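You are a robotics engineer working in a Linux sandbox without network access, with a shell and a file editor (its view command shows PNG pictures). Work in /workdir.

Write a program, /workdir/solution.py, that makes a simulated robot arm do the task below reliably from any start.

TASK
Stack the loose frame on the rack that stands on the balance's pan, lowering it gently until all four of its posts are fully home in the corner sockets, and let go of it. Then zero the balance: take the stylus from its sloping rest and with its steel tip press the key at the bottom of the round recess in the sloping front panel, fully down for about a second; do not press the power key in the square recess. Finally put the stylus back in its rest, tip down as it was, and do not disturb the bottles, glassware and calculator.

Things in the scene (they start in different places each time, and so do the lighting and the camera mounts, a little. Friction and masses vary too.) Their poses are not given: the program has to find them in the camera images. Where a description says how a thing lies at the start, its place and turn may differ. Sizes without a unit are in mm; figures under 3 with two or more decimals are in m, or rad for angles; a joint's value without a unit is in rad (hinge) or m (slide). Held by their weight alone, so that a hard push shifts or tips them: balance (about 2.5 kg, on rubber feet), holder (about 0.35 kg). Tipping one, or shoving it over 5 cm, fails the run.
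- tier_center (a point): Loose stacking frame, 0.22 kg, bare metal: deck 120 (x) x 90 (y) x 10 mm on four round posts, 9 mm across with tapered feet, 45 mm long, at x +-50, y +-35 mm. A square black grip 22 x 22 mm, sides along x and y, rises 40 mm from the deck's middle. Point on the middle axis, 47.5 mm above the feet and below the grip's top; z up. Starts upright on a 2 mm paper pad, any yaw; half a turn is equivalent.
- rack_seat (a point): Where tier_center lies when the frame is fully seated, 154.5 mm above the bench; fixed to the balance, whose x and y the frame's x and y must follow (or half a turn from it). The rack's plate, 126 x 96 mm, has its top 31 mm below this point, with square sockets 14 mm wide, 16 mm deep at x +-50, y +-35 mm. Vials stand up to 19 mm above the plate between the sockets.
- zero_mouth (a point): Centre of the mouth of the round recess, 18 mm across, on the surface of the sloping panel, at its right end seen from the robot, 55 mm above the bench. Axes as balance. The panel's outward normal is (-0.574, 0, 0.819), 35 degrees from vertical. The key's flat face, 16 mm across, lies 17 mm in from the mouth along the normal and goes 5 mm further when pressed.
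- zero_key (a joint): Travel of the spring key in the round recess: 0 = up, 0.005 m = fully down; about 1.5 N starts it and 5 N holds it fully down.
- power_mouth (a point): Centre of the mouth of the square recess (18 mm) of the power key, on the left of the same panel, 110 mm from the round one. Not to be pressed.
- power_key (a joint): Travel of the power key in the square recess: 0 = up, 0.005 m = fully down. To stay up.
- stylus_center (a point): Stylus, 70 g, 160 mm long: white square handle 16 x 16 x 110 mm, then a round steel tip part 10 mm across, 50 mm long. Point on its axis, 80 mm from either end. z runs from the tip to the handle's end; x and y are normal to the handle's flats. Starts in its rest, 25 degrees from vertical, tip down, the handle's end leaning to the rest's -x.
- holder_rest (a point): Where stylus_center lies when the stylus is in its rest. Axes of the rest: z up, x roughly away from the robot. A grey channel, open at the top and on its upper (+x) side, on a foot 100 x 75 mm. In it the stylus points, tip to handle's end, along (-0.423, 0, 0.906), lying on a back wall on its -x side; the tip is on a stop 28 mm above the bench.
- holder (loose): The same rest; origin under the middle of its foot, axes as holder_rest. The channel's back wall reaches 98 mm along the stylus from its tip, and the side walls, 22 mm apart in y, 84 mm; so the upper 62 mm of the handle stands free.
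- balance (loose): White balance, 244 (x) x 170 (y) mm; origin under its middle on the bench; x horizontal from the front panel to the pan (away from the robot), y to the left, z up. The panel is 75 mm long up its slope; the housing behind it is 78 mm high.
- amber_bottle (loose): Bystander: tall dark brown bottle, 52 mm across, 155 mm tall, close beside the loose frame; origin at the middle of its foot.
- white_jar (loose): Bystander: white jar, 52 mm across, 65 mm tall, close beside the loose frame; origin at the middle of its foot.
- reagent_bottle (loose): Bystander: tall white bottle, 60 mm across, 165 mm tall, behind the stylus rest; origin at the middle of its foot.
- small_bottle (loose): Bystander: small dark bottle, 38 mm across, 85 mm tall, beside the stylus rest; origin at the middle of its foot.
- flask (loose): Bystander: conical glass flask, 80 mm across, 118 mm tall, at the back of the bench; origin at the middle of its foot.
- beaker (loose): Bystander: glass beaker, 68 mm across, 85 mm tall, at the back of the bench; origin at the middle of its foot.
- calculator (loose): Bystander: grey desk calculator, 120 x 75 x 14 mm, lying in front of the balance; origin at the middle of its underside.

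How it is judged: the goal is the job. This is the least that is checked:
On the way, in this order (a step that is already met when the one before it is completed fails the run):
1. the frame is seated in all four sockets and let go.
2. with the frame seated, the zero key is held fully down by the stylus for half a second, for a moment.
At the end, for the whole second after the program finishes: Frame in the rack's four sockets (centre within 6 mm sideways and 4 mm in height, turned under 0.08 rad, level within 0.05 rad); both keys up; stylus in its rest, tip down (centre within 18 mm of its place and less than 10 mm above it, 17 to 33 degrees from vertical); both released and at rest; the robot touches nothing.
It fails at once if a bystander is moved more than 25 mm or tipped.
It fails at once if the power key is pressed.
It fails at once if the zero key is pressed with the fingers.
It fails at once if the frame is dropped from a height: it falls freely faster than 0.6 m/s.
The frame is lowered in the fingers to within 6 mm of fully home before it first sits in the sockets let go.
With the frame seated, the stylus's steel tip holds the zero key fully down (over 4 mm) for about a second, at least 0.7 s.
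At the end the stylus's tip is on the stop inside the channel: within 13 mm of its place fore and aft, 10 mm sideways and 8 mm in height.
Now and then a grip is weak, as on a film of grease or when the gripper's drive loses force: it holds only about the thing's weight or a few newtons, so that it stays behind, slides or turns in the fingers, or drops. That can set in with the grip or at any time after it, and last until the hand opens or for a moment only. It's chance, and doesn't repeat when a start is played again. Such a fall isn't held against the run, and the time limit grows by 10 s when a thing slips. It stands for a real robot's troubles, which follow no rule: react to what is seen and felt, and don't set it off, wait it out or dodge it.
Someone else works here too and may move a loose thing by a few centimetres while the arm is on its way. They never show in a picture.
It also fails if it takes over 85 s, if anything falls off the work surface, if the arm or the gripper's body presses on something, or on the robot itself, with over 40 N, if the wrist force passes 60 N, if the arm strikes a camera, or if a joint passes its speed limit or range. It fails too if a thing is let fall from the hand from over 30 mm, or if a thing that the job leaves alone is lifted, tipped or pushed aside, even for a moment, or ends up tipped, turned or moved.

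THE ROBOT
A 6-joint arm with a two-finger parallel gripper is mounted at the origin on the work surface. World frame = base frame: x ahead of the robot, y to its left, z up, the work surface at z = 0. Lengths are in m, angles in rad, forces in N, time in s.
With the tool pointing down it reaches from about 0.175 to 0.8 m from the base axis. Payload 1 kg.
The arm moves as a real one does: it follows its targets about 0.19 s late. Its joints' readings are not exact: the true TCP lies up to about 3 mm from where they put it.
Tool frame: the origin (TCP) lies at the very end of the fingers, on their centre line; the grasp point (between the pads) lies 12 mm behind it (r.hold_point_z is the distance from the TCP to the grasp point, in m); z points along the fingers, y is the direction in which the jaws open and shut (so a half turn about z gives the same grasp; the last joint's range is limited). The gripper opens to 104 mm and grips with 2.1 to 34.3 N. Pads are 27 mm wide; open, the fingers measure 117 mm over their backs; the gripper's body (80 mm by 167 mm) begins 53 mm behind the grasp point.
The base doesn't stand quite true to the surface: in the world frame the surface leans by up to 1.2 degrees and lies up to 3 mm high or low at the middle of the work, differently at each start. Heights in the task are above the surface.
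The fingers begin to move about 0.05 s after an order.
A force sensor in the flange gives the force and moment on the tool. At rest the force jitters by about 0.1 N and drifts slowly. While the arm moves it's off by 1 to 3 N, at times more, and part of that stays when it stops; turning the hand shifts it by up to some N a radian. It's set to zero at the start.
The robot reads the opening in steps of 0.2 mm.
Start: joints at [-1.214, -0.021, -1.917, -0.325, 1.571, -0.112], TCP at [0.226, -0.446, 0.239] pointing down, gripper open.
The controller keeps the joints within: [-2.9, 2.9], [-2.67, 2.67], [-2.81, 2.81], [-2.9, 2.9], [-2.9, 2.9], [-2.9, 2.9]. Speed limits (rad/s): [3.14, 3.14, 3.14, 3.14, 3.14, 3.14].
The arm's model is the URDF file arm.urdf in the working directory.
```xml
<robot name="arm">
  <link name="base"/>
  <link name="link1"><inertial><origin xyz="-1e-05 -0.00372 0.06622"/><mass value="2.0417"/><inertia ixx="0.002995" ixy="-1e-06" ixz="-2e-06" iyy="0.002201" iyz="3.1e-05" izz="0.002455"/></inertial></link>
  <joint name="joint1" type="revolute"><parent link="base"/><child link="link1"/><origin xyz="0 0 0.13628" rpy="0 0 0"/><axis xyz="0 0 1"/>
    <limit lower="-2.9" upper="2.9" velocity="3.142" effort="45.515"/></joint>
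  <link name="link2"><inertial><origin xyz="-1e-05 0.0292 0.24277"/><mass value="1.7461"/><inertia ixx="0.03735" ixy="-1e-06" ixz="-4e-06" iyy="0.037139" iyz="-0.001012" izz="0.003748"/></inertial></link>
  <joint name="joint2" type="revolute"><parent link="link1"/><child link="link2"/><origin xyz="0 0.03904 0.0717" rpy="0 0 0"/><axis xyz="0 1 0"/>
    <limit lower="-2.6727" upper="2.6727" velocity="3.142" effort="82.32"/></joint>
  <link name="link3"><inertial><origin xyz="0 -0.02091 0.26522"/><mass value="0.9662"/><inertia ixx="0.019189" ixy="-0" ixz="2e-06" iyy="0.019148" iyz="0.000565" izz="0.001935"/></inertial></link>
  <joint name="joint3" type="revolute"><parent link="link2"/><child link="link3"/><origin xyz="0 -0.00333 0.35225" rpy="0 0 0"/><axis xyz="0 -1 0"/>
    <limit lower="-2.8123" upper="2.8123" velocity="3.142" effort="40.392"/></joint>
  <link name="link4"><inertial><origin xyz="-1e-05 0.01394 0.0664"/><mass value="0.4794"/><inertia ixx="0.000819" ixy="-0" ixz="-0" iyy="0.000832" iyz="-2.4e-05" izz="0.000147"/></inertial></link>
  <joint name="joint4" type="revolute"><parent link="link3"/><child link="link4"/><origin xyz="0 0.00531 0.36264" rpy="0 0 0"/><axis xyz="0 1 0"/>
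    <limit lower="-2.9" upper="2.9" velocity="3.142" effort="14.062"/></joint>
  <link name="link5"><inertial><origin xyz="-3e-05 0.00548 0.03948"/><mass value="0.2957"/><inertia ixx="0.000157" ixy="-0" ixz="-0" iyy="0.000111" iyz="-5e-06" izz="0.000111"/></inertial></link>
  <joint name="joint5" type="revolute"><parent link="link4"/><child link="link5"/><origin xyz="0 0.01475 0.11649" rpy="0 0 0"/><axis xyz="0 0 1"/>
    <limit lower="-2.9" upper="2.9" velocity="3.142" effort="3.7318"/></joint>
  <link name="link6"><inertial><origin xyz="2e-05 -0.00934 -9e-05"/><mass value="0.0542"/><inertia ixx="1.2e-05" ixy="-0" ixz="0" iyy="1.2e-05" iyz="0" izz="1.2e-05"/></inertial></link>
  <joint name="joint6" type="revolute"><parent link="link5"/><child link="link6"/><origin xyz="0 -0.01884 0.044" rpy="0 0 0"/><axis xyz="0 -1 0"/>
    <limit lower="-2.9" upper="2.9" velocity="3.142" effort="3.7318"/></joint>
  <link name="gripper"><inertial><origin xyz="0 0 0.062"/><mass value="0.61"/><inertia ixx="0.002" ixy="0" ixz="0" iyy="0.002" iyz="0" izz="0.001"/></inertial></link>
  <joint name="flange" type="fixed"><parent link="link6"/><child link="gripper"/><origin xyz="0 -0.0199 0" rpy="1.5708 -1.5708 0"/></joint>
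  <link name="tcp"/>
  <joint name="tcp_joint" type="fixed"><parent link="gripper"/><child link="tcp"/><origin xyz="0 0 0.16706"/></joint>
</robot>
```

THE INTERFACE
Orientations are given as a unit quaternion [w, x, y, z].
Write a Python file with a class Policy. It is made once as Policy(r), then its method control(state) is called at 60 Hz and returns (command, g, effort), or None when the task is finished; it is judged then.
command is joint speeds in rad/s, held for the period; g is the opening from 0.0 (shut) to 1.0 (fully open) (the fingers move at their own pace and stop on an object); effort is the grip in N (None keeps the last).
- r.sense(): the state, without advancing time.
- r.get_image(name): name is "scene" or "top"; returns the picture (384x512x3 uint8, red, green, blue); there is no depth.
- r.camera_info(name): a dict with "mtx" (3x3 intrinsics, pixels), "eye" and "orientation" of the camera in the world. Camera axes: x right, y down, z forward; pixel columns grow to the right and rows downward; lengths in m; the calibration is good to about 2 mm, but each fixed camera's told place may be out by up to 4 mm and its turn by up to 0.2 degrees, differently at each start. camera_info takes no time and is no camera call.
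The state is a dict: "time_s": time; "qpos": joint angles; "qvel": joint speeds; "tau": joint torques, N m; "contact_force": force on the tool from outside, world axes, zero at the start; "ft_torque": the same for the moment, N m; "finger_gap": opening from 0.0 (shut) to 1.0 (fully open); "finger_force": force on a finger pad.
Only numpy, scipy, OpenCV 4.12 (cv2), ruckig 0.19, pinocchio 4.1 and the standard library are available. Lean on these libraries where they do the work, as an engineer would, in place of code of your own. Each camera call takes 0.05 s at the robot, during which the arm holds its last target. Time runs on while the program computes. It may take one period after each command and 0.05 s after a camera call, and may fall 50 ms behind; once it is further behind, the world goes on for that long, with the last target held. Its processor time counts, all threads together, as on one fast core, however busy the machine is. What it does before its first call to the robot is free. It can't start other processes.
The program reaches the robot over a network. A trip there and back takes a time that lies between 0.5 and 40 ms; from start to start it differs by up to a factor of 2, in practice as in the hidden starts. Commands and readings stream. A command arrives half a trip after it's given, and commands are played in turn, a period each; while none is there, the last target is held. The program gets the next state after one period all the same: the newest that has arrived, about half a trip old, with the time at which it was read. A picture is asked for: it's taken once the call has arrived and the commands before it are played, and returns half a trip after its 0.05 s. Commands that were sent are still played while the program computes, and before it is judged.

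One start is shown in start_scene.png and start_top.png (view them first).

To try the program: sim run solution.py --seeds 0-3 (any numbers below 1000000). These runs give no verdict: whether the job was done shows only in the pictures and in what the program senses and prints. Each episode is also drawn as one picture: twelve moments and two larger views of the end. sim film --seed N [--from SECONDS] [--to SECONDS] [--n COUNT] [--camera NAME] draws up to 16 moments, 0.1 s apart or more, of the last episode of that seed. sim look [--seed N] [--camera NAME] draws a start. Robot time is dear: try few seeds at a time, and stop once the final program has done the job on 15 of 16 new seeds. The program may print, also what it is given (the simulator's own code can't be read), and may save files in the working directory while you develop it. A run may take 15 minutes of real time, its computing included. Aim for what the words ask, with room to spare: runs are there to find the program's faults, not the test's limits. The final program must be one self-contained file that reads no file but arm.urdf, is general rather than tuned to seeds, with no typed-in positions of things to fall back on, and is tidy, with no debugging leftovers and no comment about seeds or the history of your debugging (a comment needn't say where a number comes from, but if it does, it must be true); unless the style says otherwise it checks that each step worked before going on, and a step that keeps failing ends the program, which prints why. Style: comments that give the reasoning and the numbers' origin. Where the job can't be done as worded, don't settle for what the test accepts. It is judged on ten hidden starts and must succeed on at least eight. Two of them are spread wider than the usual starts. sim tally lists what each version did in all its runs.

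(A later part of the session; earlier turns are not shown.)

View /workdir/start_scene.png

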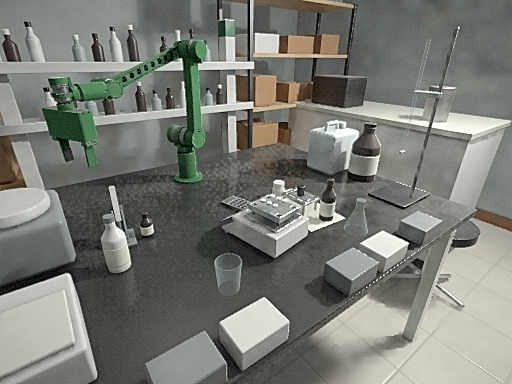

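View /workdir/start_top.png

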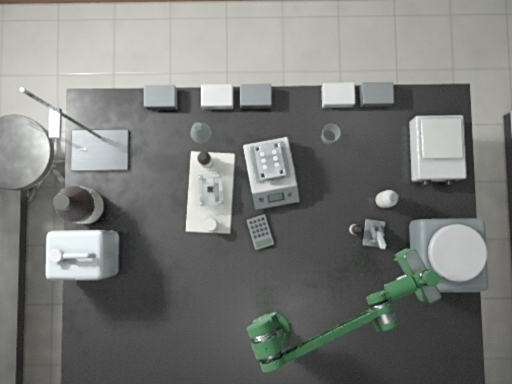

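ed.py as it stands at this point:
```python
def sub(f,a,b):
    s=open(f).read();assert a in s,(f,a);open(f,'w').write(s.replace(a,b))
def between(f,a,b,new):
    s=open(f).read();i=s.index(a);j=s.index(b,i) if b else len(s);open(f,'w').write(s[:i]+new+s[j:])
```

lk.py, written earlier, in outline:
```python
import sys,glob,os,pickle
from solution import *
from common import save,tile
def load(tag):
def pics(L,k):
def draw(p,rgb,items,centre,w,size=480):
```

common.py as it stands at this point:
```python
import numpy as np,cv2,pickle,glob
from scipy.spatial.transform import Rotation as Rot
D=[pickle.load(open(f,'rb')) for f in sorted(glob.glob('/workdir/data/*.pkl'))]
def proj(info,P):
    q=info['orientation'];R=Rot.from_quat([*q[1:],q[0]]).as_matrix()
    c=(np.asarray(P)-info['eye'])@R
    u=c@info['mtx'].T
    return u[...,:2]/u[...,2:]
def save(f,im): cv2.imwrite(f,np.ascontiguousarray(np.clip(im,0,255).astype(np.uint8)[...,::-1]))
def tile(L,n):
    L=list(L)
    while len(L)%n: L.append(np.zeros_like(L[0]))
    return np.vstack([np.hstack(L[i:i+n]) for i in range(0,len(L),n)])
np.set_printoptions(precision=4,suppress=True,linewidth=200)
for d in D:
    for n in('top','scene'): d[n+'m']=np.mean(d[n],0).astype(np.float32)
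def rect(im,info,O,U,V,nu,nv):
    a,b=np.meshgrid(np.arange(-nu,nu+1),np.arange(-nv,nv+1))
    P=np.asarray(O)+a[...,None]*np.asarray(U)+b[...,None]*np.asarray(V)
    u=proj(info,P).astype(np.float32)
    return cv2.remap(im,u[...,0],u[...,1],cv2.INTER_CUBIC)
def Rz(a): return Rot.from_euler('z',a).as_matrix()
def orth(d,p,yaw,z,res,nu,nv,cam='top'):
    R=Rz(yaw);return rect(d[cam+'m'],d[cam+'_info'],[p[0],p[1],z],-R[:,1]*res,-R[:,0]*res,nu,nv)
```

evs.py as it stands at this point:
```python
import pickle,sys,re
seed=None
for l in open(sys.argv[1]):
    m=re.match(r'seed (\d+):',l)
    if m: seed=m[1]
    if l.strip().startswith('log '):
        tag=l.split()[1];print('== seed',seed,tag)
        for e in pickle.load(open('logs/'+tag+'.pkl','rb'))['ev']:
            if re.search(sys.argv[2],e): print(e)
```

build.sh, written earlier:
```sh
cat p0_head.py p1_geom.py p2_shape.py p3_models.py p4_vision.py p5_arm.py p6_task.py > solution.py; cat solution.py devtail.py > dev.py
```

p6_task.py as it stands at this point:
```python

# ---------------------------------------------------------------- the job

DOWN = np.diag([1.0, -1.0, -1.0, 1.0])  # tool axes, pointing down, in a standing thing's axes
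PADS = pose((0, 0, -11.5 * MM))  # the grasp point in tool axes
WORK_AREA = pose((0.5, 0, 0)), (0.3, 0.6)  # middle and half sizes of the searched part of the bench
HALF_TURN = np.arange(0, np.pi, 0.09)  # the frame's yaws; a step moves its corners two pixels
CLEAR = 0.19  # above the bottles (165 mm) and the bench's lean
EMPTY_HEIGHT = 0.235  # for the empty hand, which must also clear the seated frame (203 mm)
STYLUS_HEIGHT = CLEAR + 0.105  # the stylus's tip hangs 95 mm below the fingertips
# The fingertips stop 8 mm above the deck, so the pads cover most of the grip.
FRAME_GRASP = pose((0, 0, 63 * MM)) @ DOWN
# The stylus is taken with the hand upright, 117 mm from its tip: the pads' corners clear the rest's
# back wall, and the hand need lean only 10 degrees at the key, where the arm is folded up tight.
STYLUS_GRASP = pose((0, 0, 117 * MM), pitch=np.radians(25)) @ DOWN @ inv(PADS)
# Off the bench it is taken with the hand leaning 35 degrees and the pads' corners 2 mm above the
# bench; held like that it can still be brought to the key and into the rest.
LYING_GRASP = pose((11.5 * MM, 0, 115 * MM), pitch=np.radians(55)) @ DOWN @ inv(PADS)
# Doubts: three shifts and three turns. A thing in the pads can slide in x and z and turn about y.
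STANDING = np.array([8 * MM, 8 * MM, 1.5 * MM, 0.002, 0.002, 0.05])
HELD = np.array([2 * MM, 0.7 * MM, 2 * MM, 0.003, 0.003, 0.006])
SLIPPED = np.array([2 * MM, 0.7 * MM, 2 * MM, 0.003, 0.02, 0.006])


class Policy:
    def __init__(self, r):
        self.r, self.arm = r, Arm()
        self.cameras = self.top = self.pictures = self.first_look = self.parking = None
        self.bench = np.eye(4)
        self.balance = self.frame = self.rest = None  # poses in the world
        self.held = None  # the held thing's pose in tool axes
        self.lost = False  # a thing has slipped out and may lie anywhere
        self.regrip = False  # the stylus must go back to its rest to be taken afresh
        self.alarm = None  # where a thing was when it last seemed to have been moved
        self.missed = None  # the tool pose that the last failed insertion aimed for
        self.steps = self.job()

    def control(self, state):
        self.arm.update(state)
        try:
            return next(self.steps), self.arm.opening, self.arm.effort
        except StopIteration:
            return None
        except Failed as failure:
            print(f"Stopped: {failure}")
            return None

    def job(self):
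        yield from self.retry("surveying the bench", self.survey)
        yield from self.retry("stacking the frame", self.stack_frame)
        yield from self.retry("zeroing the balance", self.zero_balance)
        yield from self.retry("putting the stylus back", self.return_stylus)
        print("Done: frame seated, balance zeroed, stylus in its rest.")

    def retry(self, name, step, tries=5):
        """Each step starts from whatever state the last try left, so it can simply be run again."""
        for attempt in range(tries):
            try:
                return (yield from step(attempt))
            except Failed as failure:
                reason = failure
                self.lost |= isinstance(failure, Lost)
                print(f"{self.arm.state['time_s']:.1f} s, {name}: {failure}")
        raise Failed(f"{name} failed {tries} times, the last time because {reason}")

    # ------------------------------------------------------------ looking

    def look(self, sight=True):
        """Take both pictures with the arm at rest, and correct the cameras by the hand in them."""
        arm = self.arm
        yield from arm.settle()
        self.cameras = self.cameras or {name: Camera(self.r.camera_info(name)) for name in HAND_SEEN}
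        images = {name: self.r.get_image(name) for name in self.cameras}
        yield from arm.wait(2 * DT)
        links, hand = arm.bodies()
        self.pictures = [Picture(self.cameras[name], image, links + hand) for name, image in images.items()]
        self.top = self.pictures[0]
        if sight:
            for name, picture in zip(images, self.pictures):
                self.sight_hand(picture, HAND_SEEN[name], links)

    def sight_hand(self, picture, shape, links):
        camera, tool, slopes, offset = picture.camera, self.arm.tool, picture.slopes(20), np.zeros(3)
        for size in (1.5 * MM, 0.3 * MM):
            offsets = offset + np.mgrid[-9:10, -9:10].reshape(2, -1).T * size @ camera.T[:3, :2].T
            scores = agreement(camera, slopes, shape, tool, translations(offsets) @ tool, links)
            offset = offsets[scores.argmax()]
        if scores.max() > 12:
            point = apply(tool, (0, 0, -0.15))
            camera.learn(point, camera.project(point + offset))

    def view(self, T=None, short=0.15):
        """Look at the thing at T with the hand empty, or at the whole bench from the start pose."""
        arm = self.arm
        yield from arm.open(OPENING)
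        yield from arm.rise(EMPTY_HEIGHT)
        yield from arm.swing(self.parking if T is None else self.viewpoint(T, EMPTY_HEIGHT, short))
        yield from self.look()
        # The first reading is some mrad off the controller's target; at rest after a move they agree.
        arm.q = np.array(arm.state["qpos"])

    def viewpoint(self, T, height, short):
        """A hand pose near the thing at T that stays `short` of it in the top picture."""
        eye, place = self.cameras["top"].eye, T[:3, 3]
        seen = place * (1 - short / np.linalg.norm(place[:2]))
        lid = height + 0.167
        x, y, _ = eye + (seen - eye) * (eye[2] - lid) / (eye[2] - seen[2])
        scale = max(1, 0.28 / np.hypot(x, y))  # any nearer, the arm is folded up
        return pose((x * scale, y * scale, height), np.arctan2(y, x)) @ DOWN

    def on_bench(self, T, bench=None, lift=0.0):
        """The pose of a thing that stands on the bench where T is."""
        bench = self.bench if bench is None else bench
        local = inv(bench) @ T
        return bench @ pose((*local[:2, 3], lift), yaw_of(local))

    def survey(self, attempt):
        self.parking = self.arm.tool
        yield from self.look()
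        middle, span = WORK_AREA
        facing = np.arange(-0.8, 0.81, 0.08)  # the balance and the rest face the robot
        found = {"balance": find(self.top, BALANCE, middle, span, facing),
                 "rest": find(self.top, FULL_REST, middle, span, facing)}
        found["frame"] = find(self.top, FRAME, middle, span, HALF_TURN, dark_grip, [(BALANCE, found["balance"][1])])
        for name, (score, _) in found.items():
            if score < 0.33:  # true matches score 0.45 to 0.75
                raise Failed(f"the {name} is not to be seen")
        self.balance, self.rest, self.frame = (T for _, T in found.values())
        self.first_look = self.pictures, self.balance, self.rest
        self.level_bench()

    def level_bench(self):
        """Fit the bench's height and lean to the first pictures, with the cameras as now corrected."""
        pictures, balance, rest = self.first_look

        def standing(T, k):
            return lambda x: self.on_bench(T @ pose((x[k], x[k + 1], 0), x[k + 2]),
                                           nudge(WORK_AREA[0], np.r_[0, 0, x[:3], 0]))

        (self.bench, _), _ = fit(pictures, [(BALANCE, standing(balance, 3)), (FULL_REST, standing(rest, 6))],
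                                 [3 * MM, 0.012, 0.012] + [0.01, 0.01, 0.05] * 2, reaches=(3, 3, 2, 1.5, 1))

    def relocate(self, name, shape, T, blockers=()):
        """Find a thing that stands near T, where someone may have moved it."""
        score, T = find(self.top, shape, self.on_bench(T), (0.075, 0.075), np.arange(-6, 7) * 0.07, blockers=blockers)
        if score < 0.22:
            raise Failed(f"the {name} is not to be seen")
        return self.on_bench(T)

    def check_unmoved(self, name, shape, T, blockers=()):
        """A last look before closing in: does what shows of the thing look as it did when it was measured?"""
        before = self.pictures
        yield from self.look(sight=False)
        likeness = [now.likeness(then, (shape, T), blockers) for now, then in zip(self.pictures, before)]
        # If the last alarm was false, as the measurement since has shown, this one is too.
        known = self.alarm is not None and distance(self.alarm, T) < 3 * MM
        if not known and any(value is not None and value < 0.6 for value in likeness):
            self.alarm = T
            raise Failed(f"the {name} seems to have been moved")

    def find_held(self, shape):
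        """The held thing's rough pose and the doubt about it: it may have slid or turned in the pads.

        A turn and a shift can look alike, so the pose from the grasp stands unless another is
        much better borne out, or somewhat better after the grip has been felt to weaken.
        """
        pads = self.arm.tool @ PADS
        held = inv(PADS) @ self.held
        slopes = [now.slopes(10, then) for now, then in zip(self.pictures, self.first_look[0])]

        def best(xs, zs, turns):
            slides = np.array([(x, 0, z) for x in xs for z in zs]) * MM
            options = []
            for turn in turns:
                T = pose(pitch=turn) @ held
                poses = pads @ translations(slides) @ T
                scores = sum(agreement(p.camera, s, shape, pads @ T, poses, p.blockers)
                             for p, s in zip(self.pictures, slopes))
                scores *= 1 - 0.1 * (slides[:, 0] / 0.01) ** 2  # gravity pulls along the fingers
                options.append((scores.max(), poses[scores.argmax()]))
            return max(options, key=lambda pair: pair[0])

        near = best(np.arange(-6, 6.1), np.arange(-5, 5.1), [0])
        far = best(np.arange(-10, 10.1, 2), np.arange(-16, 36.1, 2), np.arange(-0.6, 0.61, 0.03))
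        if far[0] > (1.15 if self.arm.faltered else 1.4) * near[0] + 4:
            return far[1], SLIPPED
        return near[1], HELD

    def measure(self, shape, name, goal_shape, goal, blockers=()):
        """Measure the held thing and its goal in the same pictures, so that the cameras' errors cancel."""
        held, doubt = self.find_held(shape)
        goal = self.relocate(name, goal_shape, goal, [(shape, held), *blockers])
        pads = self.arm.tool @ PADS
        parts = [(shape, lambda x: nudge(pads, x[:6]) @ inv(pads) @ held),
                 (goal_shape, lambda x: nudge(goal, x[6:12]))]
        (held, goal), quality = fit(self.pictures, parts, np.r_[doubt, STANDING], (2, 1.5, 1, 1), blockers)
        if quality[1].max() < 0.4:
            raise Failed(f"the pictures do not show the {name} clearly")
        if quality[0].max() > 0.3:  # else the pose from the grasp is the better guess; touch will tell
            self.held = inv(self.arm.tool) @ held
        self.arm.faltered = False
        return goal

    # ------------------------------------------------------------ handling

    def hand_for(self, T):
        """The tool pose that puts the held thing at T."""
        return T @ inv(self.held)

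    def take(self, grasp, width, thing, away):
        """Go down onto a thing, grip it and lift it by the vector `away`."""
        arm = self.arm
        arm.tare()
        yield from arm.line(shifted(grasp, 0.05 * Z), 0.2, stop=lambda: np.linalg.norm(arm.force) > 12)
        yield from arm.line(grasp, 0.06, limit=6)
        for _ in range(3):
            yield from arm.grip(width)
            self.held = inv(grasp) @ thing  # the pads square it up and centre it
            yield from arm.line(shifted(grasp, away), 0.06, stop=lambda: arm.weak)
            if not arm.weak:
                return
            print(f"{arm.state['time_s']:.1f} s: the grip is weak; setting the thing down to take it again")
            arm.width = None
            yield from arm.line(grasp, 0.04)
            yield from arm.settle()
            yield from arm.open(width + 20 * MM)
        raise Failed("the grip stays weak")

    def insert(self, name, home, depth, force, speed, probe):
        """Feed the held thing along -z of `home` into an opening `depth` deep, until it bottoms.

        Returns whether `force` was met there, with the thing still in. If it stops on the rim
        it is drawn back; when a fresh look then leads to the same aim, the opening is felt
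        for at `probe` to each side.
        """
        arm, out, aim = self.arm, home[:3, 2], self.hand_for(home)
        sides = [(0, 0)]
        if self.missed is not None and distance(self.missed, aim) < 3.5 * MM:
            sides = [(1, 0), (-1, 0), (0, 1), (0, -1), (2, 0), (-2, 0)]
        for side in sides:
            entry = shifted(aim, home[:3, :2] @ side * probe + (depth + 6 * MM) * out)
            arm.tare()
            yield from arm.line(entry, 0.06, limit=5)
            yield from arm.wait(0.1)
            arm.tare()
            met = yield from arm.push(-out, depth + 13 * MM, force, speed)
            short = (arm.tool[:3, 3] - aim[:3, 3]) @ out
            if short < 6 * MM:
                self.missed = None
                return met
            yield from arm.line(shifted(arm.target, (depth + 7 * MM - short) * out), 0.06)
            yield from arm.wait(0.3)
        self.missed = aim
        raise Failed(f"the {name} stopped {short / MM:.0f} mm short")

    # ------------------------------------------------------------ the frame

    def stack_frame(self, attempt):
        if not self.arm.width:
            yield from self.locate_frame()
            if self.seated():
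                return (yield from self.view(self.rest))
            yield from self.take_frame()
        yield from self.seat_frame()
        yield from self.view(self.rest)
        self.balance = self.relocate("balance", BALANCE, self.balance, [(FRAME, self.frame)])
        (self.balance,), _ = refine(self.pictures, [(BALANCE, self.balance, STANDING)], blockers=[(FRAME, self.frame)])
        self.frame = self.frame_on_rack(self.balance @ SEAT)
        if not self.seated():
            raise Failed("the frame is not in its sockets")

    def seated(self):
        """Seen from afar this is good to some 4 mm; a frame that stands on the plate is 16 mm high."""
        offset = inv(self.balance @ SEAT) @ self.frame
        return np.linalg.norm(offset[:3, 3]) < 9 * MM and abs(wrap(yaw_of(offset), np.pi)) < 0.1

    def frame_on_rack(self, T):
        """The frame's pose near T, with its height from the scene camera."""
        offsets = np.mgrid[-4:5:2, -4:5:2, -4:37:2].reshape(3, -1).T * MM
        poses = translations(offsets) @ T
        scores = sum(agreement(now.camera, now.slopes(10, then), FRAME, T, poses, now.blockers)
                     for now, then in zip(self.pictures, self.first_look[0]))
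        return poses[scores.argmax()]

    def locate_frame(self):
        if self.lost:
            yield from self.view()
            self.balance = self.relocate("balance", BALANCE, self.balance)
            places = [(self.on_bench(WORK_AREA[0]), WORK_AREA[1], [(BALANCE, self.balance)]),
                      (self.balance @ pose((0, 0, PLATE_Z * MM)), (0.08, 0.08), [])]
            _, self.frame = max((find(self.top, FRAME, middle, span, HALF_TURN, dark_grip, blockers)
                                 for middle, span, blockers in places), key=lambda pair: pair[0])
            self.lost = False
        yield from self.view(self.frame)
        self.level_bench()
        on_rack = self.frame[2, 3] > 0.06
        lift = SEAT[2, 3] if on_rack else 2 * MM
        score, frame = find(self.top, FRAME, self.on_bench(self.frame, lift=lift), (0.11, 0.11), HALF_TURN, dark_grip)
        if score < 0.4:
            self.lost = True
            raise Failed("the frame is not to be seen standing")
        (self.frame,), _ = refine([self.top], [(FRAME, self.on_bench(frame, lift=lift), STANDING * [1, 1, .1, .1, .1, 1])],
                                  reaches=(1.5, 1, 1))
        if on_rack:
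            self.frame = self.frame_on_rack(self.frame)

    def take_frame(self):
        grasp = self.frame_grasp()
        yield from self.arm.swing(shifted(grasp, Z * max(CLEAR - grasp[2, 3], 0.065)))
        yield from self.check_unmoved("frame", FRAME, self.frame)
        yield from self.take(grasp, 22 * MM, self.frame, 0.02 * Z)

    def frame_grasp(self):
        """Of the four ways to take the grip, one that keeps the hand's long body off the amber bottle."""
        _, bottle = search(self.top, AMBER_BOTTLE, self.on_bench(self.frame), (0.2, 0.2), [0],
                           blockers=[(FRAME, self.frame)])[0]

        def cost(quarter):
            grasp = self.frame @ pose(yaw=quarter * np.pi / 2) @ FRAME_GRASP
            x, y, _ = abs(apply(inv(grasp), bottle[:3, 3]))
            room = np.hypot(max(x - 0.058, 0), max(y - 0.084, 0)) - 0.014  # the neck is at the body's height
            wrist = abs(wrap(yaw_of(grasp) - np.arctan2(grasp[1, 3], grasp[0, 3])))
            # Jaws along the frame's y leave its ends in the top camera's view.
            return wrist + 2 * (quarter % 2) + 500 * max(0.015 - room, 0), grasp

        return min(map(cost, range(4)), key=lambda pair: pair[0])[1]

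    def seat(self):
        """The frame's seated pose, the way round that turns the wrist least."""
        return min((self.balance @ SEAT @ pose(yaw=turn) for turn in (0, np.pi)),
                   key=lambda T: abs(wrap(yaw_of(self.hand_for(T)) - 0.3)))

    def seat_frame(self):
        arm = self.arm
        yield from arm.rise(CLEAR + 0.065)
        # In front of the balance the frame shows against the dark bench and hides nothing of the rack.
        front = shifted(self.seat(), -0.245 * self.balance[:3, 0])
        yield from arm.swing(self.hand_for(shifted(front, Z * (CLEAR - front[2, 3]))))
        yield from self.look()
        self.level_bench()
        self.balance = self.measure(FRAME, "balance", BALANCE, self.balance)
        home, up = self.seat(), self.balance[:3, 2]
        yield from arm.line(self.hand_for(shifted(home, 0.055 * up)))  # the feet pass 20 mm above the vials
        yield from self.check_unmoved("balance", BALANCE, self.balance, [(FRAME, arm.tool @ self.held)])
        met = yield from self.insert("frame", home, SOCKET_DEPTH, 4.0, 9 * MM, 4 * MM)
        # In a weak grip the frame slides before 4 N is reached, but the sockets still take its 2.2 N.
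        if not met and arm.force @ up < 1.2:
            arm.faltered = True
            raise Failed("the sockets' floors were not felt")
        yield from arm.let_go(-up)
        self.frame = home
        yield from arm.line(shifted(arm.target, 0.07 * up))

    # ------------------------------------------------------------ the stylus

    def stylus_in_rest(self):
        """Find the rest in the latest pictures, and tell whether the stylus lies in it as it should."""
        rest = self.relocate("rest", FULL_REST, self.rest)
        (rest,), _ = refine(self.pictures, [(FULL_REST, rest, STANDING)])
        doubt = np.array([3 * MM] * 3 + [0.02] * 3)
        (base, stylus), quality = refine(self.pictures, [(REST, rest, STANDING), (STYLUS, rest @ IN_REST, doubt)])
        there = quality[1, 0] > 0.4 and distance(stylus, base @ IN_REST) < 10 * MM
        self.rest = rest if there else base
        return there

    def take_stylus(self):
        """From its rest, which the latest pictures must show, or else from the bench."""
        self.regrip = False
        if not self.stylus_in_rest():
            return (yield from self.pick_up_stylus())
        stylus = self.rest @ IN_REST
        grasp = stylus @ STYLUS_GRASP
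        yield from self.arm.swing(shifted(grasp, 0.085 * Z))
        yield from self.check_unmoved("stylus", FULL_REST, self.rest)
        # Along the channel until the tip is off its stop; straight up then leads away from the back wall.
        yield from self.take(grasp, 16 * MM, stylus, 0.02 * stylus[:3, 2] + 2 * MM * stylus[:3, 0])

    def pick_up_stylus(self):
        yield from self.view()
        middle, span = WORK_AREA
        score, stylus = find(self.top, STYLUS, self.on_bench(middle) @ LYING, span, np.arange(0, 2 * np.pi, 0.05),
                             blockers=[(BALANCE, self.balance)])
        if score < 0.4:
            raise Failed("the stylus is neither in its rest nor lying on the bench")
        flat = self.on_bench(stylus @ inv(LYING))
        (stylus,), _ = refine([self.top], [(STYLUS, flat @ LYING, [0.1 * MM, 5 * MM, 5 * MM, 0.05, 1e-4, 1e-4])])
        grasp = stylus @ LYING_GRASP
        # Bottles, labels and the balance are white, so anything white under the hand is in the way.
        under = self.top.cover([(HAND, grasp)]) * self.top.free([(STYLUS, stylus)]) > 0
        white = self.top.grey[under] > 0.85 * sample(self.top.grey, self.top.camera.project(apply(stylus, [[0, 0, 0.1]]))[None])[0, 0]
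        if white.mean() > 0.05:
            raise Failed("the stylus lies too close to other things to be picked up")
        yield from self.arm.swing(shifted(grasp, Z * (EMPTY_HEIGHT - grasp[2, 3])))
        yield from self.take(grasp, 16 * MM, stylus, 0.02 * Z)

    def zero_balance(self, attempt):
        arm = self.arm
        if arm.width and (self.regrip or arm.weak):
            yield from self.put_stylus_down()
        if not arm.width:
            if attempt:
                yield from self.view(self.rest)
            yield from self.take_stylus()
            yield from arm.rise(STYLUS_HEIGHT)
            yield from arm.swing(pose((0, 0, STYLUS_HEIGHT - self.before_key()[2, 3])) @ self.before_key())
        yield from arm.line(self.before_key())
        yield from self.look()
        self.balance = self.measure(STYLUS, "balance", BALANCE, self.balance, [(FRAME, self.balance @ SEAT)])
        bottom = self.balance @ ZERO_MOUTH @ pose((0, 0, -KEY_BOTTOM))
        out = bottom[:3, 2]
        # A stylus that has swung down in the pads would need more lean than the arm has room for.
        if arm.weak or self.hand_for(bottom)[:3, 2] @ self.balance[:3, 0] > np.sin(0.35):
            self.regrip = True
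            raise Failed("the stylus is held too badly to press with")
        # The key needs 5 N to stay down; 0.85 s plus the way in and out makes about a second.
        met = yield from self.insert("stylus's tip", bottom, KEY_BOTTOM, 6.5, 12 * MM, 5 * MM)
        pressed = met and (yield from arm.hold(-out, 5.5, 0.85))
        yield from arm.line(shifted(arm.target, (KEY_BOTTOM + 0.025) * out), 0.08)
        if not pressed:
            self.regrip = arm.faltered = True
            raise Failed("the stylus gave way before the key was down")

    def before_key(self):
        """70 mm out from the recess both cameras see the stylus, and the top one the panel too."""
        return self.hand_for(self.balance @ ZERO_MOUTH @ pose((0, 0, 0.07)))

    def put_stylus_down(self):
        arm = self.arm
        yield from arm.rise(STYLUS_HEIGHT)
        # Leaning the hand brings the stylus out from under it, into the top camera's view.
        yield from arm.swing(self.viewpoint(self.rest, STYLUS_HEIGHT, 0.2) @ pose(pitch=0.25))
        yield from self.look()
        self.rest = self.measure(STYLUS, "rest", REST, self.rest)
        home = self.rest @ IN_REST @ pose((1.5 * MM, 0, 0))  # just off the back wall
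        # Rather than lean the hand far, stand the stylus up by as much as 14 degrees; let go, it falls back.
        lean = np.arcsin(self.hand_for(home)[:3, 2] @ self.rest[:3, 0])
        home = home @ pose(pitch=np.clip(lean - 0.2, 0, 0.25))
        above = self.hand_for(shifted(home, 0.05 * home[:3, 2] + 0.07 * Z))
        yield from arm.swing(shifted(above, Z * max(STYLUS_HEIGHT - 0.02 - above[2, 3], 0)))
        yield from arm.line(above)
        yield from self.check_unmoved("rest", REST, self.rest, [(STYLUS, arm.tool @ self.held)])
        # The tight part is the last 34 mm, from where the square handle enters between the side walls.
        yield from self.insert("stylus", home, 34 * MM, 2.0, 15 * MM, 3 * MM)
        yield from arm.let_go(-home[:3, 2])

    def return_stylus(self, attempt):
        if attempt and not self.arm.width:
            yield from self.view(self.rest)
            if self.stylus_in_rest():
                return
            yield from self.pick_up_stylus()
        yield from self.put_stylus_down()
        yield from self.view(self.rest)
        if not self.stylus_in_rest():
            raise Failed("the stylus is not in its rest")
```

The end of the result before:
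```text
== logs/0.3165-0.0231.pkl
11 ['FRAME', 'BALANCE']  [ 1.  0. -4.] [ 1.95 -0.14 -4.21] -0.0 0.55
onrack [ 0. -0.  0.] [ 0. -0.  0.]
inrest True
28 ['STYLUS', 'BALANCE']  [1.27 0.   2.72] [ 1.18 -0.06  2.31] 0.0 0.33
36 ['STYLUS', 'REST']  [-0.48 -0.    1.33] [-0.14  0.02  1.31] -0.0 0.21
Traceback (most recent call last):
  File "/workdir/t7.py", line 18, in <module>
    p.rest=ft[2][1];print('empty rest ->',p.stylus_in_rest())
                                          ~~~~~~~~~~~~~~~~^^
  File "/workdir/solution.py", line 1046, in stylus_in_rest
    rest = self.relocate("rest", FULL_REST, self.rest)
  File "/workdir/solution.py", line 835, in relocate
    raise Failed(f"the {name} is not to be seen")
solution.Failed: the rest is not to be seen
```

```bash
cd /workdir; wc -l p*.py; python3 - <<'E'
from ed import *
sub('p6_task.py','''        rest = self.relocate("rest", FULL_REST, self.rest)
        (rest,), _''','''        rest = self.relocate("rest", REST, self.rest)
        (rest,), _''')
E
sh build.sh; python3 t7.py
```

```text
    0 p0_head.py
   62 p1_geom.py
   93 p2_shape.py
   69 p3_models.py
  251 p4_vision.py
  213 p5_arm.py
  455 p6_task.py
 1143 total
== logs/0.3165-0.0231.pkl
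11 ['FRAME', 'BALANCE']  [ 1.  0. -4.] [ 1.95 -0.14 -4.21] -0.0 0.52
onrack [ 0. -0.  0.] [ 0. -0.  0.]
inrest True
28 ['STYLUS', 'BALANCE']  [1.27 0.   2.72] [ 1.18 -0.06  2.31] 0.0 0.31
36 ['STYLUS', 'REST']  [-0.48 -0.    1.33] [-0.14  0.02  1.31] -0.0 0.20
empty rest -> False
inrest True
sight min [34.85 21.73] mean [48.02  0.36 -0.14 49.42  1.14 -0.55] std [ 8.23  0.8   0.57 18.3   1.28  1.92]
== logs/0.32210.0058.pkl
11 ['FRAME', 'BALANCE']  [ 2. -0. -5.] [ 1.8   0.12 -4.49] -0.0 0.52
15 ['FRAME', 'BALANCE']  [ 0. -0.  0.] [ 0.02 -0.22  0.09] 0.0 0.55
onrack [ 2.   -0.08 -0.02] [ 2.   -0.08 -0.02]
inrest True
32 ['STYLUS', 'BALANCE']  [0.85 0.   1.81] [ 0.6  -0.23  1.89] 0.0 0.32
37 ['STYLUS', 'BALANCE']  [-0.91 -0.    0.42] [-0.72 -0.14  0.63] -0.0 0.29
41 ['STYLUS', 'BALANCE']  [ 0.42 -0.    0.91] [ 0.14 -0.05  1.1 ] 0.0 0.28
45 ['STYLUS', 'BALANCE']  [-1.81  0.    0.85] [-1.39  0.1   0.77] -0.0 0.27
52 ['STYLUS', 'BALANCE']  [2.6 0.  3.2] [ 2.45 -0.03  3.13] 0.0 0.25
sight min [11.69 31.64] mean [44.51  0.07  0.14 57.1   0.57  0.79] std [ 9.81  1.19  0.77 15.16  1.81  1.39]
== logs/0.33970.0074.pkl
11 ['FRAME', 'BALANCE']  [-2.  0. -2.] [-1.74 -0.01 -2.68] 0.0 0.51
18 ['FRAME', 'BALANCE']  [-0.  0.  0.] [-0.17  0.05 -0.03] 0.0 0.51
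onrack [-1.96 -0.38 -2.  ] [-1.96 -0.38 -2.  ]
inrest True
35 ['STYLUS', 'BALANCE']  [-0.06 -0.    2.24] [-0.05  0.01  2.4 ] 0.0 0.31
44 ['STYLUS', 'REST']  [ 1.81  0.   -0.85] [ 1.32 -0.03 -0.99] 0.0 0.23
empty rest -> False
inrest True
sight min [29.47 12.69] mean [38.49 -0.38 -0.77 39.68  0.27 -0.  ] std [ 5.51  1.3   0.8  16.05  2.45  2.16]
== logs/0.3463-0.0041.pkl
11 ['FRAME', 'BALANCE']  [-5. -0. -3.] [-4.35  0.08 -2.8 ] 0.0 0.52
onrack [0. 0. 0.] [0. 0. 0.]
inrest True
28 ['STYLUS', 'BALANCE']  [ 0.42 -0.    0.91] [ 0.34 -0.12  0.77] -0.0 0.32
37 ['STYLUS', 'REST']  [ 2.66 -0.    0.97] [1.8  0.19 1.45] 0.0 0.24
empty rest -> False
inrest True
sight min [27.24 30.34] mean [40.54 -0.27 -0.09 63.72 -1.05 -0.14] std [ 6.99  0.54  0.76 18.92  1.59  2.  ]
== logs/0.3524-0.0149.pkl
22 ['FRAME', 'BALANCE']  [ 2. -0. -3.] [ 2.06 -0.11 -2.46] -0.0 0.59
inrest True
40 ['STYLUS', 'BALANCE']  [-0.48 -0.    1.33] [-0.74  0.09  1.53] 0.0 0.34
51 ['STYLUS', 'REST']  [0.42 0.   0.91] [0.23 0.15 0.48] -0.0 0.23
empty rest -> False
sight min [36.24 33.73] mean [44.79  0.26 -1.06 53.   -0.32 -0.18] std [ 6.02  1.43  0.7  12.54  1.82  1.34]
== logs/0.35960.0096.pkl
11 ['FRAME', 'BALANCE']  [ 2. -0. -2.] [ 0.75  0.2  -1.75] -0.0 0.55
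onrack [-0.37  1.96  0.01] [-0.37  1.96  0.01]
inrest True
28 ['STYLUS', 'BALANCE']  [-0.97 -0.    2.66] [ 0.02 -0.01  2.29] -0.0 0.32
31 ['STYLUS', 'BALANCE']  [-5.02  0.    3.44] [-6.27  0.05  3.96] 0.0 0.33
39 ['STYLUS', 'REST']  [-2.24  0.   -0.06] [-4.04 -0.1   0.29] 0.0 0.23
empty rest -> False
inrest False
sight min [ 8.96 14.55] mean [44.09 -0.17 -0.67 42.76 -0.33 -0.67] std [12.1   1.34  1.53 17.49  1.36  1.94]
== logs/0.36800.0178.pkl
11 ['FRAME', 'BALANCE']  [ 0. -0. -2.] [-0.44 -0.01 -2.48] -0.0 0.55
onrack [-0.4  -1.96 -0.01] [-0.4  -1.96 -0.01]
inrest True
28 ['STYLUS', 'BALANCE']  [-4.05  0.    0.78] [-3.74 -0.    0.5 ] -0.0 0.31
36 ['STYLUS', 'REST']  [-3.56  0.   -0.54] [-3.64 -0.14 -0.66] -0.0 0.23
empty rest -> True
inrest True
sight min [38.85 29.1 ] mean [47.55 -0.23 -0.32 50.37  0.86 -0.68] std [ 6.03  0.81  0.81 15.28  1.    1.4 ]
== logs/0.38080.0289.pkl
12 ['FRAME', 'BALANCE']  [ 0.  0. -1.] [-1.35  0.09 -0.68] 0.0 0.56
18 ['FRAME', 'BALANCE']  [ 2.    0.   -0.06] [ 0.84 -0.04 -0.15] 0.0 0.55
onrack [ 0. -0.  0.] [ 0. -0.  0.]
inrest True
inrest True
41 ['STYLUS', 'BALANCE']  [-0.42  0.   -0.91] [ 0.22  0.24 -0.75] -0.0 0.32
49 ['STYLUS', 'BALANCE']  [-1.51  0.    6.22] [-1.51  0.06  7.43] -0.0 0.31
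57 ['STYLUS', 'REST']  [-3.32  0.    7.07] [-3.19  0.1   7.94] -0.0 0.22
empty rest -> True
inrest True
sight min [36.02 19.51] mean [47.25 -0.34  0.09 63.41  0.72  0.66] std [ 4.93  0.88  0.85 22.06  2.06  1.18]
== logs/0.4005-0.0048.pkl
11 ['FRAME', 'BALANCE']  [-4.  0. -3.] [-3.46 -0.23 -2.73] 0.0 0.57
onrack [ 4.08 -1.78  2.04] [ 4.08 -1.78  2.04]
inrest True
28 ['STYLUS', 'BALANCE']  [ 2.11 -0.    4.53] [1.8  0.16 3.43] 0.0 0.32
36 ['STYLUS', 'BALANCE']  [-5.02  0.    3.44] [-5.28 -0.09  3.43] 0.0 0.29
36 ['STYLUS', 'BALANCE']  [-4.11 -0.    3.02] [-4.46 -0.11  3.14] 0.0 0.27
36 ['STYLUS', 'BALANCE']  [-5.02  0.    3.44] [-5.36 -0.12  3.34] 0.0 0.28
37 ['STYLUS', 'BALANCE']  [-5.44  0.    2.54] [-5.83 -0.12  2.76] 0.0 0.28
sight min [36.06 27.38] mean [43.71 -0.21 -0.   61.39  0.21 -0.04] std [ 5.92  0.63  0.61 17.84  0.78  0.9 ]
```

```bash
cd /workdir; cat > t8.py <<'E'
from lk import *
from common import D
F=pickle.load(open('found.pkl','rb'))
HANDLE=Shape().prism(square(0,0,16),95,160,1,ends=(False,True))
def m(P,rest):
    T=rest@IN_REST;offs=np.mgrid[-4:5:2,-4:5:2,-4:5:2].reshape(3,-1).T*MM;ps=translations(offs)@T
    sc=[agreement(p.camera,p.slopes(20),HANDLE,T,ps,p.blockers) for p in P];i=sum(sc).argmax()
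    g=sample(P[0].grey,P[0].camera.project(apply(ps[i],[[0,0,s] for s in(.12,.14,.158)]))[None])[0]
    return np.array([sc[0][i],sc[1][i]]),g,np.median(P[0].grey[120:280,150:380])
for f in sorted(glob.glob('logs/*.pkl')):
    L=pickle.load(open(f,'rb'))
    for ft in L['fits']:
        if ft[1] in(['REST','STYLUS'],['FULL_REST']): print('full ',f,*m(pics(L,ft[0]),ft[2][0]))
        if ft[1]==['STYLUS','REST']: print('empty',f,*m(pics(L,ft[0]),ft[2][1]))
E
python3 t8.py | sort
```

```text
empty logs/0.3165-0.0231.pkl [-2.28 -2.86] [188.33 197.44 180.72] 103.0
empty logs/0.33970.0074.pkl [-1.86 -3.93] [169.53  71.71  59.52] 95.114
empty logs/0.3463-0.0041.pkl [ 2.92 -4.09] [137.32  91.49 114.94] 87.701
empty logs/0.3524-0.0149.pkl [ 0.37 -4.31] [197.14 192.47 132.15] 99.3095
empty logs/0.35960.0096.pkl [ 0.62 -4.29] [199.77 202.75 150.92] 100.886
empty logs/0.36800.0178.pkl [ 0.69 -4.48] [162.53 110.08 133.28] 90.587
empty logs/0.38080.0289.pkl [ 3.38 -4.14] [150.21 149.9  163.66] 97.886
full  logs/0.3165-0.0231.pkl [7.4  8.09] [163.36 259.52 254.92] 101.114
full  logs/0.3165-0.0231.pkl [7.97 5.84] [172.04 252.35 255.  ] 101.16051
full  logs/0.32210.0058.pkl [ 9.09 24.43] [215.8  253.   257.54] 102.587
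full  logs/0.33970.0074.pkl [13.07  7.17] [220.54 241.14 256.18] 93.701004
full  logs/0.33970.0074.pkl [15.26  7.39] [221.67 236.55 256.09] 94.00001
full  logs/0.3463-0.0041.pkl [11.29 32.76] [225.66 228.92 205.27] 87.3915
full  logs/0.3463-0.0041.pkl [12.03 32.42] [215.62 216.88 208.84] 87.587
full  logs/0.3524-0.0149.pkl [6.26 8.12] [158.42 226.91 258.02] 97.6035
full  logs/0.35960.0096.pkl [ 1.75 -3.64] [252.07 200.04 119.44] 98.886
full  logs/0.35960.0096.pkl [9.3  8.05] [232.08 251.86 255.05] 98.886
full  logs/0.36800.0178.pkl [10.28 11.69] [244.11 236.59 173.85] 90.473
full  logs/0.36800.0178.pkl [10.86 11.03] [242.17 241.57 173.07] 90.587
full  logs/0.38080.0289.pkl [11.41 28.69] [163.82 172.47 216.4 ] 97.587
full  logs/0.38080.0289.pkl [11.66 27.26] [166.17 159.49 223.87] 97.587
full  logs/0.38080.0289.pkl [11.82 27.47] [168.11 177.92 214.2 ] 97.587
full  logs/0.4005-0.0048.pkl [10.63 17.3 ] [150.46 177.49 221.24] 102.288
```

```bash
cd /workdir; python3 - <<'E'
from ed import *
f='p6_task.py'
between(f,'    def stylus_in_rest','    def take_stylus','''    def stylus_in_rest(self):
        """Find the rest in the latest pictures, and tell whether the handle's free end is where it belongs."""
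        rest = self.relocate("rest", REST, self.rest)
        (self.rest,), _ = refine(self.pictures, [(REST, rest, STANDING)])
        stylus = self.rest @ IN_REST
        poses = translations(np.mgrid[-6:7:2, -6:7:2, -4:5:2].reshape(3, -1).T * MM) @ stylus
        scores = sum(agreement(p.camera, p.slopes(20), FREE_END, stylus, poses, p.blockers) for p in self.pictures)
        if scores.max() < 7:  # an empty rest scores about 0, a full one 14 or more
            return False
        (self.rest,), _ = refine(self.pictures, [(FULL_REST, self.rest, STANDING)])
        return True

''')
sub(f,"                scores *= 1 - 0.1 * (slides[:, 0] / 0.01) ** 2  # gravity pulls along the fingers\n","")
sub(f,"near = best(np.arange(-6, 6.1)","near = best(np.arange(-7, 7.1)")
sub('p3_models.py',"LYING =","FREE_END = Shape().prism(square(0, 0, 16), 95, 160, 1, ends=(False, True))\nLYING =")
E
sh build.sh; mkdir -p old; mv logs/* old; sim run dev.py --seeds 3-10 > out.txt; grep -v drawn out.txt;python3 evs.py out.txt 'rough|held|< push|< hold|onrack'
```

```text
seed 3: ran (53.24 s, 2.28 s of it while the program computed)
  peaks (forces smoothed over 0.04 s; joint_speed as a share of its limit): {'wrist_N': 10.33, 'joint_speed': 0.36}; upsets: ['balance was moved 25 mm at 11.5 s']
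  printed:
    13.0 s, stacking the frame: the balance seems to have been moved
    Done: frame seated, balance zeroed, stylus in its rest.
    log 0.32210.0058
seed 4: ran (48.61 s, 1.87 s of it while the program computed)
  peaks (forces smoothed over 0.04 s; joint_speed as a share of its limit): {'wrist_N': 9.95, 'joint_speed': 0.65}
  printed:
    Done: frame seated, balance zeroed, stylus in its rest.
    log 0.35960.0096
seed 5: ran (48.54 s, 1.93 s of it while the program computed)
  peaks (forces smoothed over 0.04 s; joint_speed as a share of its limit): {'wrist_N': 11.16, 'joint_speed': 0.55}
  printed:
    Done: frame seated, balance zeroed, stylus in its rest.
    log 0.3463-0.0041
seed 6: ran (49.14 s, 1.82 s of it while the program computed)
  peaks (forces smoothed over 0.04 s; joint_speed as a share of its limit): {'wrist_N': 10.22, 'joint_speed': 0.49}
  printed:
    7.8 s: the grip is weak; setting the thing down to take it again
    Done: frame seated, balance zeroed, stylus in its rest.
    log 0.4005-0.0048
seed 7: ran (49.28 s, 1.76 s of it while the program computed)
  peaks (forces smoothed over 0.04 s; joint_speed as a share of its limit): {'wrist_N': 9.94, 'joint_speed': 0.64}
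  printed:
    6.8 s: the grip is weak; setting the thing down to take it again
    Done: frame seated, balance zeroed, stylus in its rest.
    log 0.3165-0.0231
seed 8: ran (57.33 s, 2.22 s of it while the program computed)
  peaks (forces smoothed over 0.04 s; joint_speed as a share of its limit): {'wrist_N': 12.6, 'joint_speed': 0.68}; upsets: ['balance was moved 16 mm at 16.2 s']
  printed:
    8.0 s: the grip is weak; setting the thing down to take it again
    17.5 s, stacking the frame: the frame stopped 17 mm short
    Done: frame seated, balance zeroed, stylus in its rest.
    log 0.38080.0289
seed 9: ran (57.32 s, 2.17 s of it while the program computed)
  peaks (forces smoothed over 0.04 s; joint_speed as a share of its limit): {'wrist_N': 8.22, 'joint_speed': 0.68}; upsets: ['balance was moved 22 mm at 15.5 s']
  printed:
    17.4 s, stacking the frame: the frame stopped 16 mm short
    Done: frame seated, balance zeroed, stylus in its rest.
    log 0.37020.0281
seed 10: ran (48.68 s, 1.73 s of it while the program computed)
  peaks (forces smoothed over 0.04 s; joint_speed as a share of its limit): {'wrist_N': 9.87, 'joint_speed': 0.48}
  printed:
    6.8 s: the grip is weak; setting the thing down to take it again
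    Done: frame seated, balance zeroed, stylus in its rest.
    log 0.3982-0.0066
8 run
== seed 3 0.32210.0058
10.72 rough [-2.  0. -3. -0. -0.  0.] 
10.72 held [-2.1  0.  -2.6  0.   0.1  1.1]
15.48 rough [-1.  0.  3.  0.  0.  0.] 
15.48 held [-0.7 -0.2  2.7 -0.2 -0.   1.4]
21.78 < push True tool [ 551.7  103.9  170.1 3140.3  -16.9   36.8] F [-0.9066 -0.2608  4.1748] gap 21.9048 33.9176
24.37 onrack [ 0.1  2.  -2.   0.   0.   0. ]
32.85 rough [ 0.5  0.  -1.3  0.   0.   0. ] 
32.85 held [ 0.7 -0.3 -1.3 -0.3 -0.1 -0.3]
37.67 < push True tool [ 369.7   42.5  116.6 3140.7 -187.    39.2] F [-4.2779 -0.5091  5.1648] gap 15.8095 33.9934
38.52 < hold True tool [ 369.8   42.7  116.6 3139.1 -187.3   40. ] F [-7.3107 -1.0128  7.6715] gap 15.8095 33.9945
41.49 rough [-1.8 -0.   0.8  0.   0.   0. ] 
41.49 held [-2.   0.1  0.7  0.1  0.  -0.1]
48.94 < push True tool [  518.6   252.9   123.3 -3141.3   -13.4    28.9] F [-1.2119 -0.3591  1.8712] gap 15.8095 33.9939
== seed 4 0.35960.0096
10.71 rough [-2.  0.  4. -0.  0.  0.] 
10.71 held [-2.   0.2  3.4  0.1  0.1  0.1]
16.93 < push True tool [ 608.3   71.4  169.9 3139.2    3.5 -190.9] F [-0.9632 -0.3265  4.1039] gap 21.9048 34.0022
19.68 onrack [-2.3  1.6 -2.  -0.  -0.   0. ]
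27.74 rough [ 2.3  0.  -2.2  0.   0.   0. ] 
27.74 held [ 1.5 -0.1 -1.5 -0.1  0.1 -0.1]
32.27 < push True tool [ 414.5   50.7  125.3 3140.5 -167.4 -187.2] F [-4.2984  0.084   4.9917] gap 15.8095 34.0004
33.12 < hold True tool [ 414.6   50.7  125.4 3140.6 -167.8 -187.2] F [-7.3049  0.2815  7.7605] gap 15.8095 34.0024
36.30 rough [-3.6 -0.  -0.5 -0.  -0.   0. ] 
36.30 held [-3.2  0.1 -1.3  0.1 -0.1 -0. ]
43.98 < push True tool [  413.    402.6   128.2 -3141.5     7.    -27.4] F [-0.8563 -0.4374  2.0182] gap 15.8095 33.9962
== seed 5 0.3463-0.0041
10.99 rough [ 1. -0. -0.  0.  0.  0.] 
10.99 held [ 0.9 -0.1  0.1  0.1 -0.1 -0.5]
17.52 < push True tool [  617.4    64.3   167.3 -3129.     -0.5   -91.2] F [-1.1416 -0.2507  4.1419] gap 21.9048 33.9646
20.46 onrack [ 0. -0. -2.  0.  0.  0.]
28.39 rough [-3.5  0.  -2.8  0.  -0.   0. ] 
28.39 held [-3.6 -0.1 -2.7 -0.2  0.  -0.2]
32.92 < push True tool [  428.2    27.3   123.4 -3130.3  -170.9   -98.6] F [-4.5879  0.2344  4.8279] gap 15.8095 34.0
33.77 < hold True tool [  428.4    27.1   123.4 -3130.8  -171.3   -94.4] F [-7.8375  0.681   8.1532] gap 15.8095 34.0
37.05 rough [ 2.2 -0.   2.3  0.  -0.   0. ] 
37.05 held [1.7 0.2 2.8 0.5 0.  0.3]
44.33 < push True tool [  469.6  -246.4   119.7 -3131.6     5.6  -195. ] F [-1.3306  0.1068  2.1077] gap 15.8095 34.0021
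== seed 6 0.4005-0.0048
12.31 rough [ 0.  0.  1.  0. -0.  0.] 
12.31 held [ 0.4 -0.3  1.4 -0.1 -0.  -0.4]
18.97 < push True tool [ 617.7  -31.8  169.8 3140.9    4.9  -52.9] F [-1.1255  0.2165  4.0787] gap 21.9048 33.9558
21.74 onrack [ 4.1 -1.8  2.  -0.   0.   0. ]
29.61 rough [ 1.3 -0.   0.5  0.   0.   0. ] 
29.61 held [0.9 0.2 0.7 0.3 0.  0.1]
34.11 < push True tool [  427.9   -77.7   123.9 -3140.1  -166.7   -53.1] F [-4.4675  0.7075  5.4736] gap 15.8095 33.9956
34.96 < hold True tool [  428.    -77.7   123.9 -3140.3  -167.    -53. ] F [-6.601   1.035   7.6561] gap 15.8095 33.997
37.84 rough [ 0.8  0.   4.   0.  -0.   0. ] 
37.84 held [ 1.  -0.1  4.1  0.   0.  -0. ]
44.95 < push True tool [  479.5  -270.7   124.3 -3140.8     9.    243. ] F [-1.9267 -0.0338  2.3507] gap 15.8095 33.9992
== seed 7 0.3165-0.0231
11.22 rough [-2.  0. -1.  0.  0.  0.] 
11.22 held [-1.7 -0.1 -1.1 -0.1  0.1 -0. ]
17.61 < push True tool [  705.     84.2   175.7 -3128.7    -8.8  -121.1] F [-0.6102  0.0121  4.1057] gap 21.9048 33.9776
20.53 onrack [-2.2  1.7 -2.   0.   0.   0. ]
28.73 rough [ 0.8  0.   4.  -0.   0.   0. ] 
28.73 held [ 1.4 -0.1  3.5 -0.  -0.1 -0. ]
33.26 < push True tool [  514.5    51.9   120.7 -3129.2  -178.9  -123.8] F [-5.3606  0.1405  5.3198] gap 15.8095 33.9812
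34.11 < hold True tool [  514.6    51.9   120.7 -3129.   -179.1  -124.2] F [-7.2499  0.5281  7.0885] gap 15.8095 33.9817
37.21 rough [-1.7  0.  -3.6  0.   0.   0. ] 
37.21 held [-1.4  0.1 -3.5  0.2 -0.  -0.1]
44.66 < push True tool [  547.8   378.9   129.4 -3128.     -4.   -153.5] F [-1.4174 -0.5235  2.096 ] gap 15.8095 33.9821
== seed 8 0.38080.0289
12.55 rough [-1.  0.  3.  0.  0.  0.] 
12.55 held [-1.9  0.   3.4 -0.  -0.1  0.3]
16.92 < push True tool [ 571.9    8.8  181.8 3136.2    3.1  128.3] F [-0.9161  0.3344  4.0646] gap 21.9048 33.9737
20.13 rough [ 1. -0. -0. -0. -0.  0.] 
20.13 held [ 0.3  0.   0.2 -0.1 -0.  -0.2]
26.55 < push True tool [ 580.8   21.4  165.8 3136.3    3.   126.6] F [-0.4539  0.044   4.0234] gap 21.9048 33.9726
29.32 onrack [ 4.  -0.5  0.  -0.   0.   0. ]
37.23 rough [0.4 0.  0.9 0.  0.  0. ] 
37.23 held [ 0.5  0.   0.3  0.1 -0.  -0. ]
41.66 < push True tool [ 403.7  -57.7  121.8 3136.9 -167.6  125.6] F [-5.8909  0.69    5.9852] gap 15.8095 34.0111
42.51 < hold True tool [ 403.8  -57.7  121.9 3136.3 -167.8  126. ] F [-8.1831  0.8324  7.9408] gap 15.8095 34.0181
45.61 rough [-2.7  0.   1.3  0.   0.   0. ] 
45.61 held [-1.7  0.3  1.2  0.3 -0.1  0.2]
53.14 < push True tool [ 399.6 -346.2  124.1 3134.1    6.6 -171.5] F [-0.8099  0.5223  1.9051] gap 15.8095 34.0005
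== seed 9 0.37020.0281
12.03 rough [-1. -0.  1.  0.  0.  0.] 
12.03 held [-0.8 -0.1  0.8 -0.1  0.1  0.6]
16.80 < push True tool [ 570.8  -93.6  182.9 3132.8   12.   119.6] F [-0.911  -0.0363  4.3113] gap 21.9048 34.0005
19.96 rough [ 1. -0.  0.  0.  0.  0.] 
19.96 held [ 1.6 -0.2 -0.3 -0.2  0.   1. ]
26.35 < push True tool [ 552.9 -104.5  167.5 3132.9   11.   123.5] F [-0.5089  0.1188  4.0089] gap 21.9048 34.0035
29.07 onrack [ 1.7 -2.2  0.  -0.   0.   0. ]
36.89 rough [0.4 0.  0.9 0.  0.  0. ] 
36.89 held [0.3 0.3 0.5 0.6 0.  0.5]
41.54 < push True tool [ 372.8 -182.6  122.7 3133.5 -158.6  122.2] F [-4.4311  0.7642  4.9342] gap 15.8095 34.0025
42.39 < hold True tool [ 373.  -182.8  122.8 3132.5 -158.8  122.5] F [-5.4152  0.8544  5.7879] gap 15.8095 34.0009
45.52 rough [ 1.7  0.   3.6  0.  -0.   0. ] 
45.52 held [1.7 0.4 3.3 0.9 0.1 0.6]
52.79 < push True tool [ 434.  -293.1  124.2 3127.5   10.7 -303.7] F [-1.2951  1.4362  2.2898] gap 15.8095 33.992
== seed 10 0.3982-0.0066
11.15 rough [-2.  0.  2.  0.  0.  0.] 
11.15 held [-2.5 -0.1  1.8  0.  -0.1  1.1]
17.41 < push True tool [  651.8   -36.3   167.8 -3136.1     9.3  -156.6] F [-0.837  -0.2887  4.0595] gap 21.9048 33.9961
20.29 onrack [2.  0.3 0.  0.  0.  0. ]
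28.42 rough [ 0.8  0.   1.8  0.  -0.   0. ] 
28.42 held [ 0.8  0.   1.7  0.1 -0.   0.1]
32.85 < push True tool [  460.2   -62.2   121.7 -3136.3  -162.   -157.1] F [-5.2261  0.896   5.407 ] gap 15.8095 33.8983
33.70 < hold True tool [  460.3   -62.2   121.7 -3137.   -162.3  -156.6] F [-7.1309  1.1918  7.579 ] gap 15.8095 33.8981
37.00 rough [-1.3 -0.  -2.7  0.  -0.   0. ] 
37.00 held [-1.4  0.1 -3.1  0.1  0.  -0.1]
44.40 < push True tool [  467.7   296.6   127.3 -3135.2    12.4  -113.1] F [-1.2826 -0.4293  1.8033] gap 15.8095 33.9008
```

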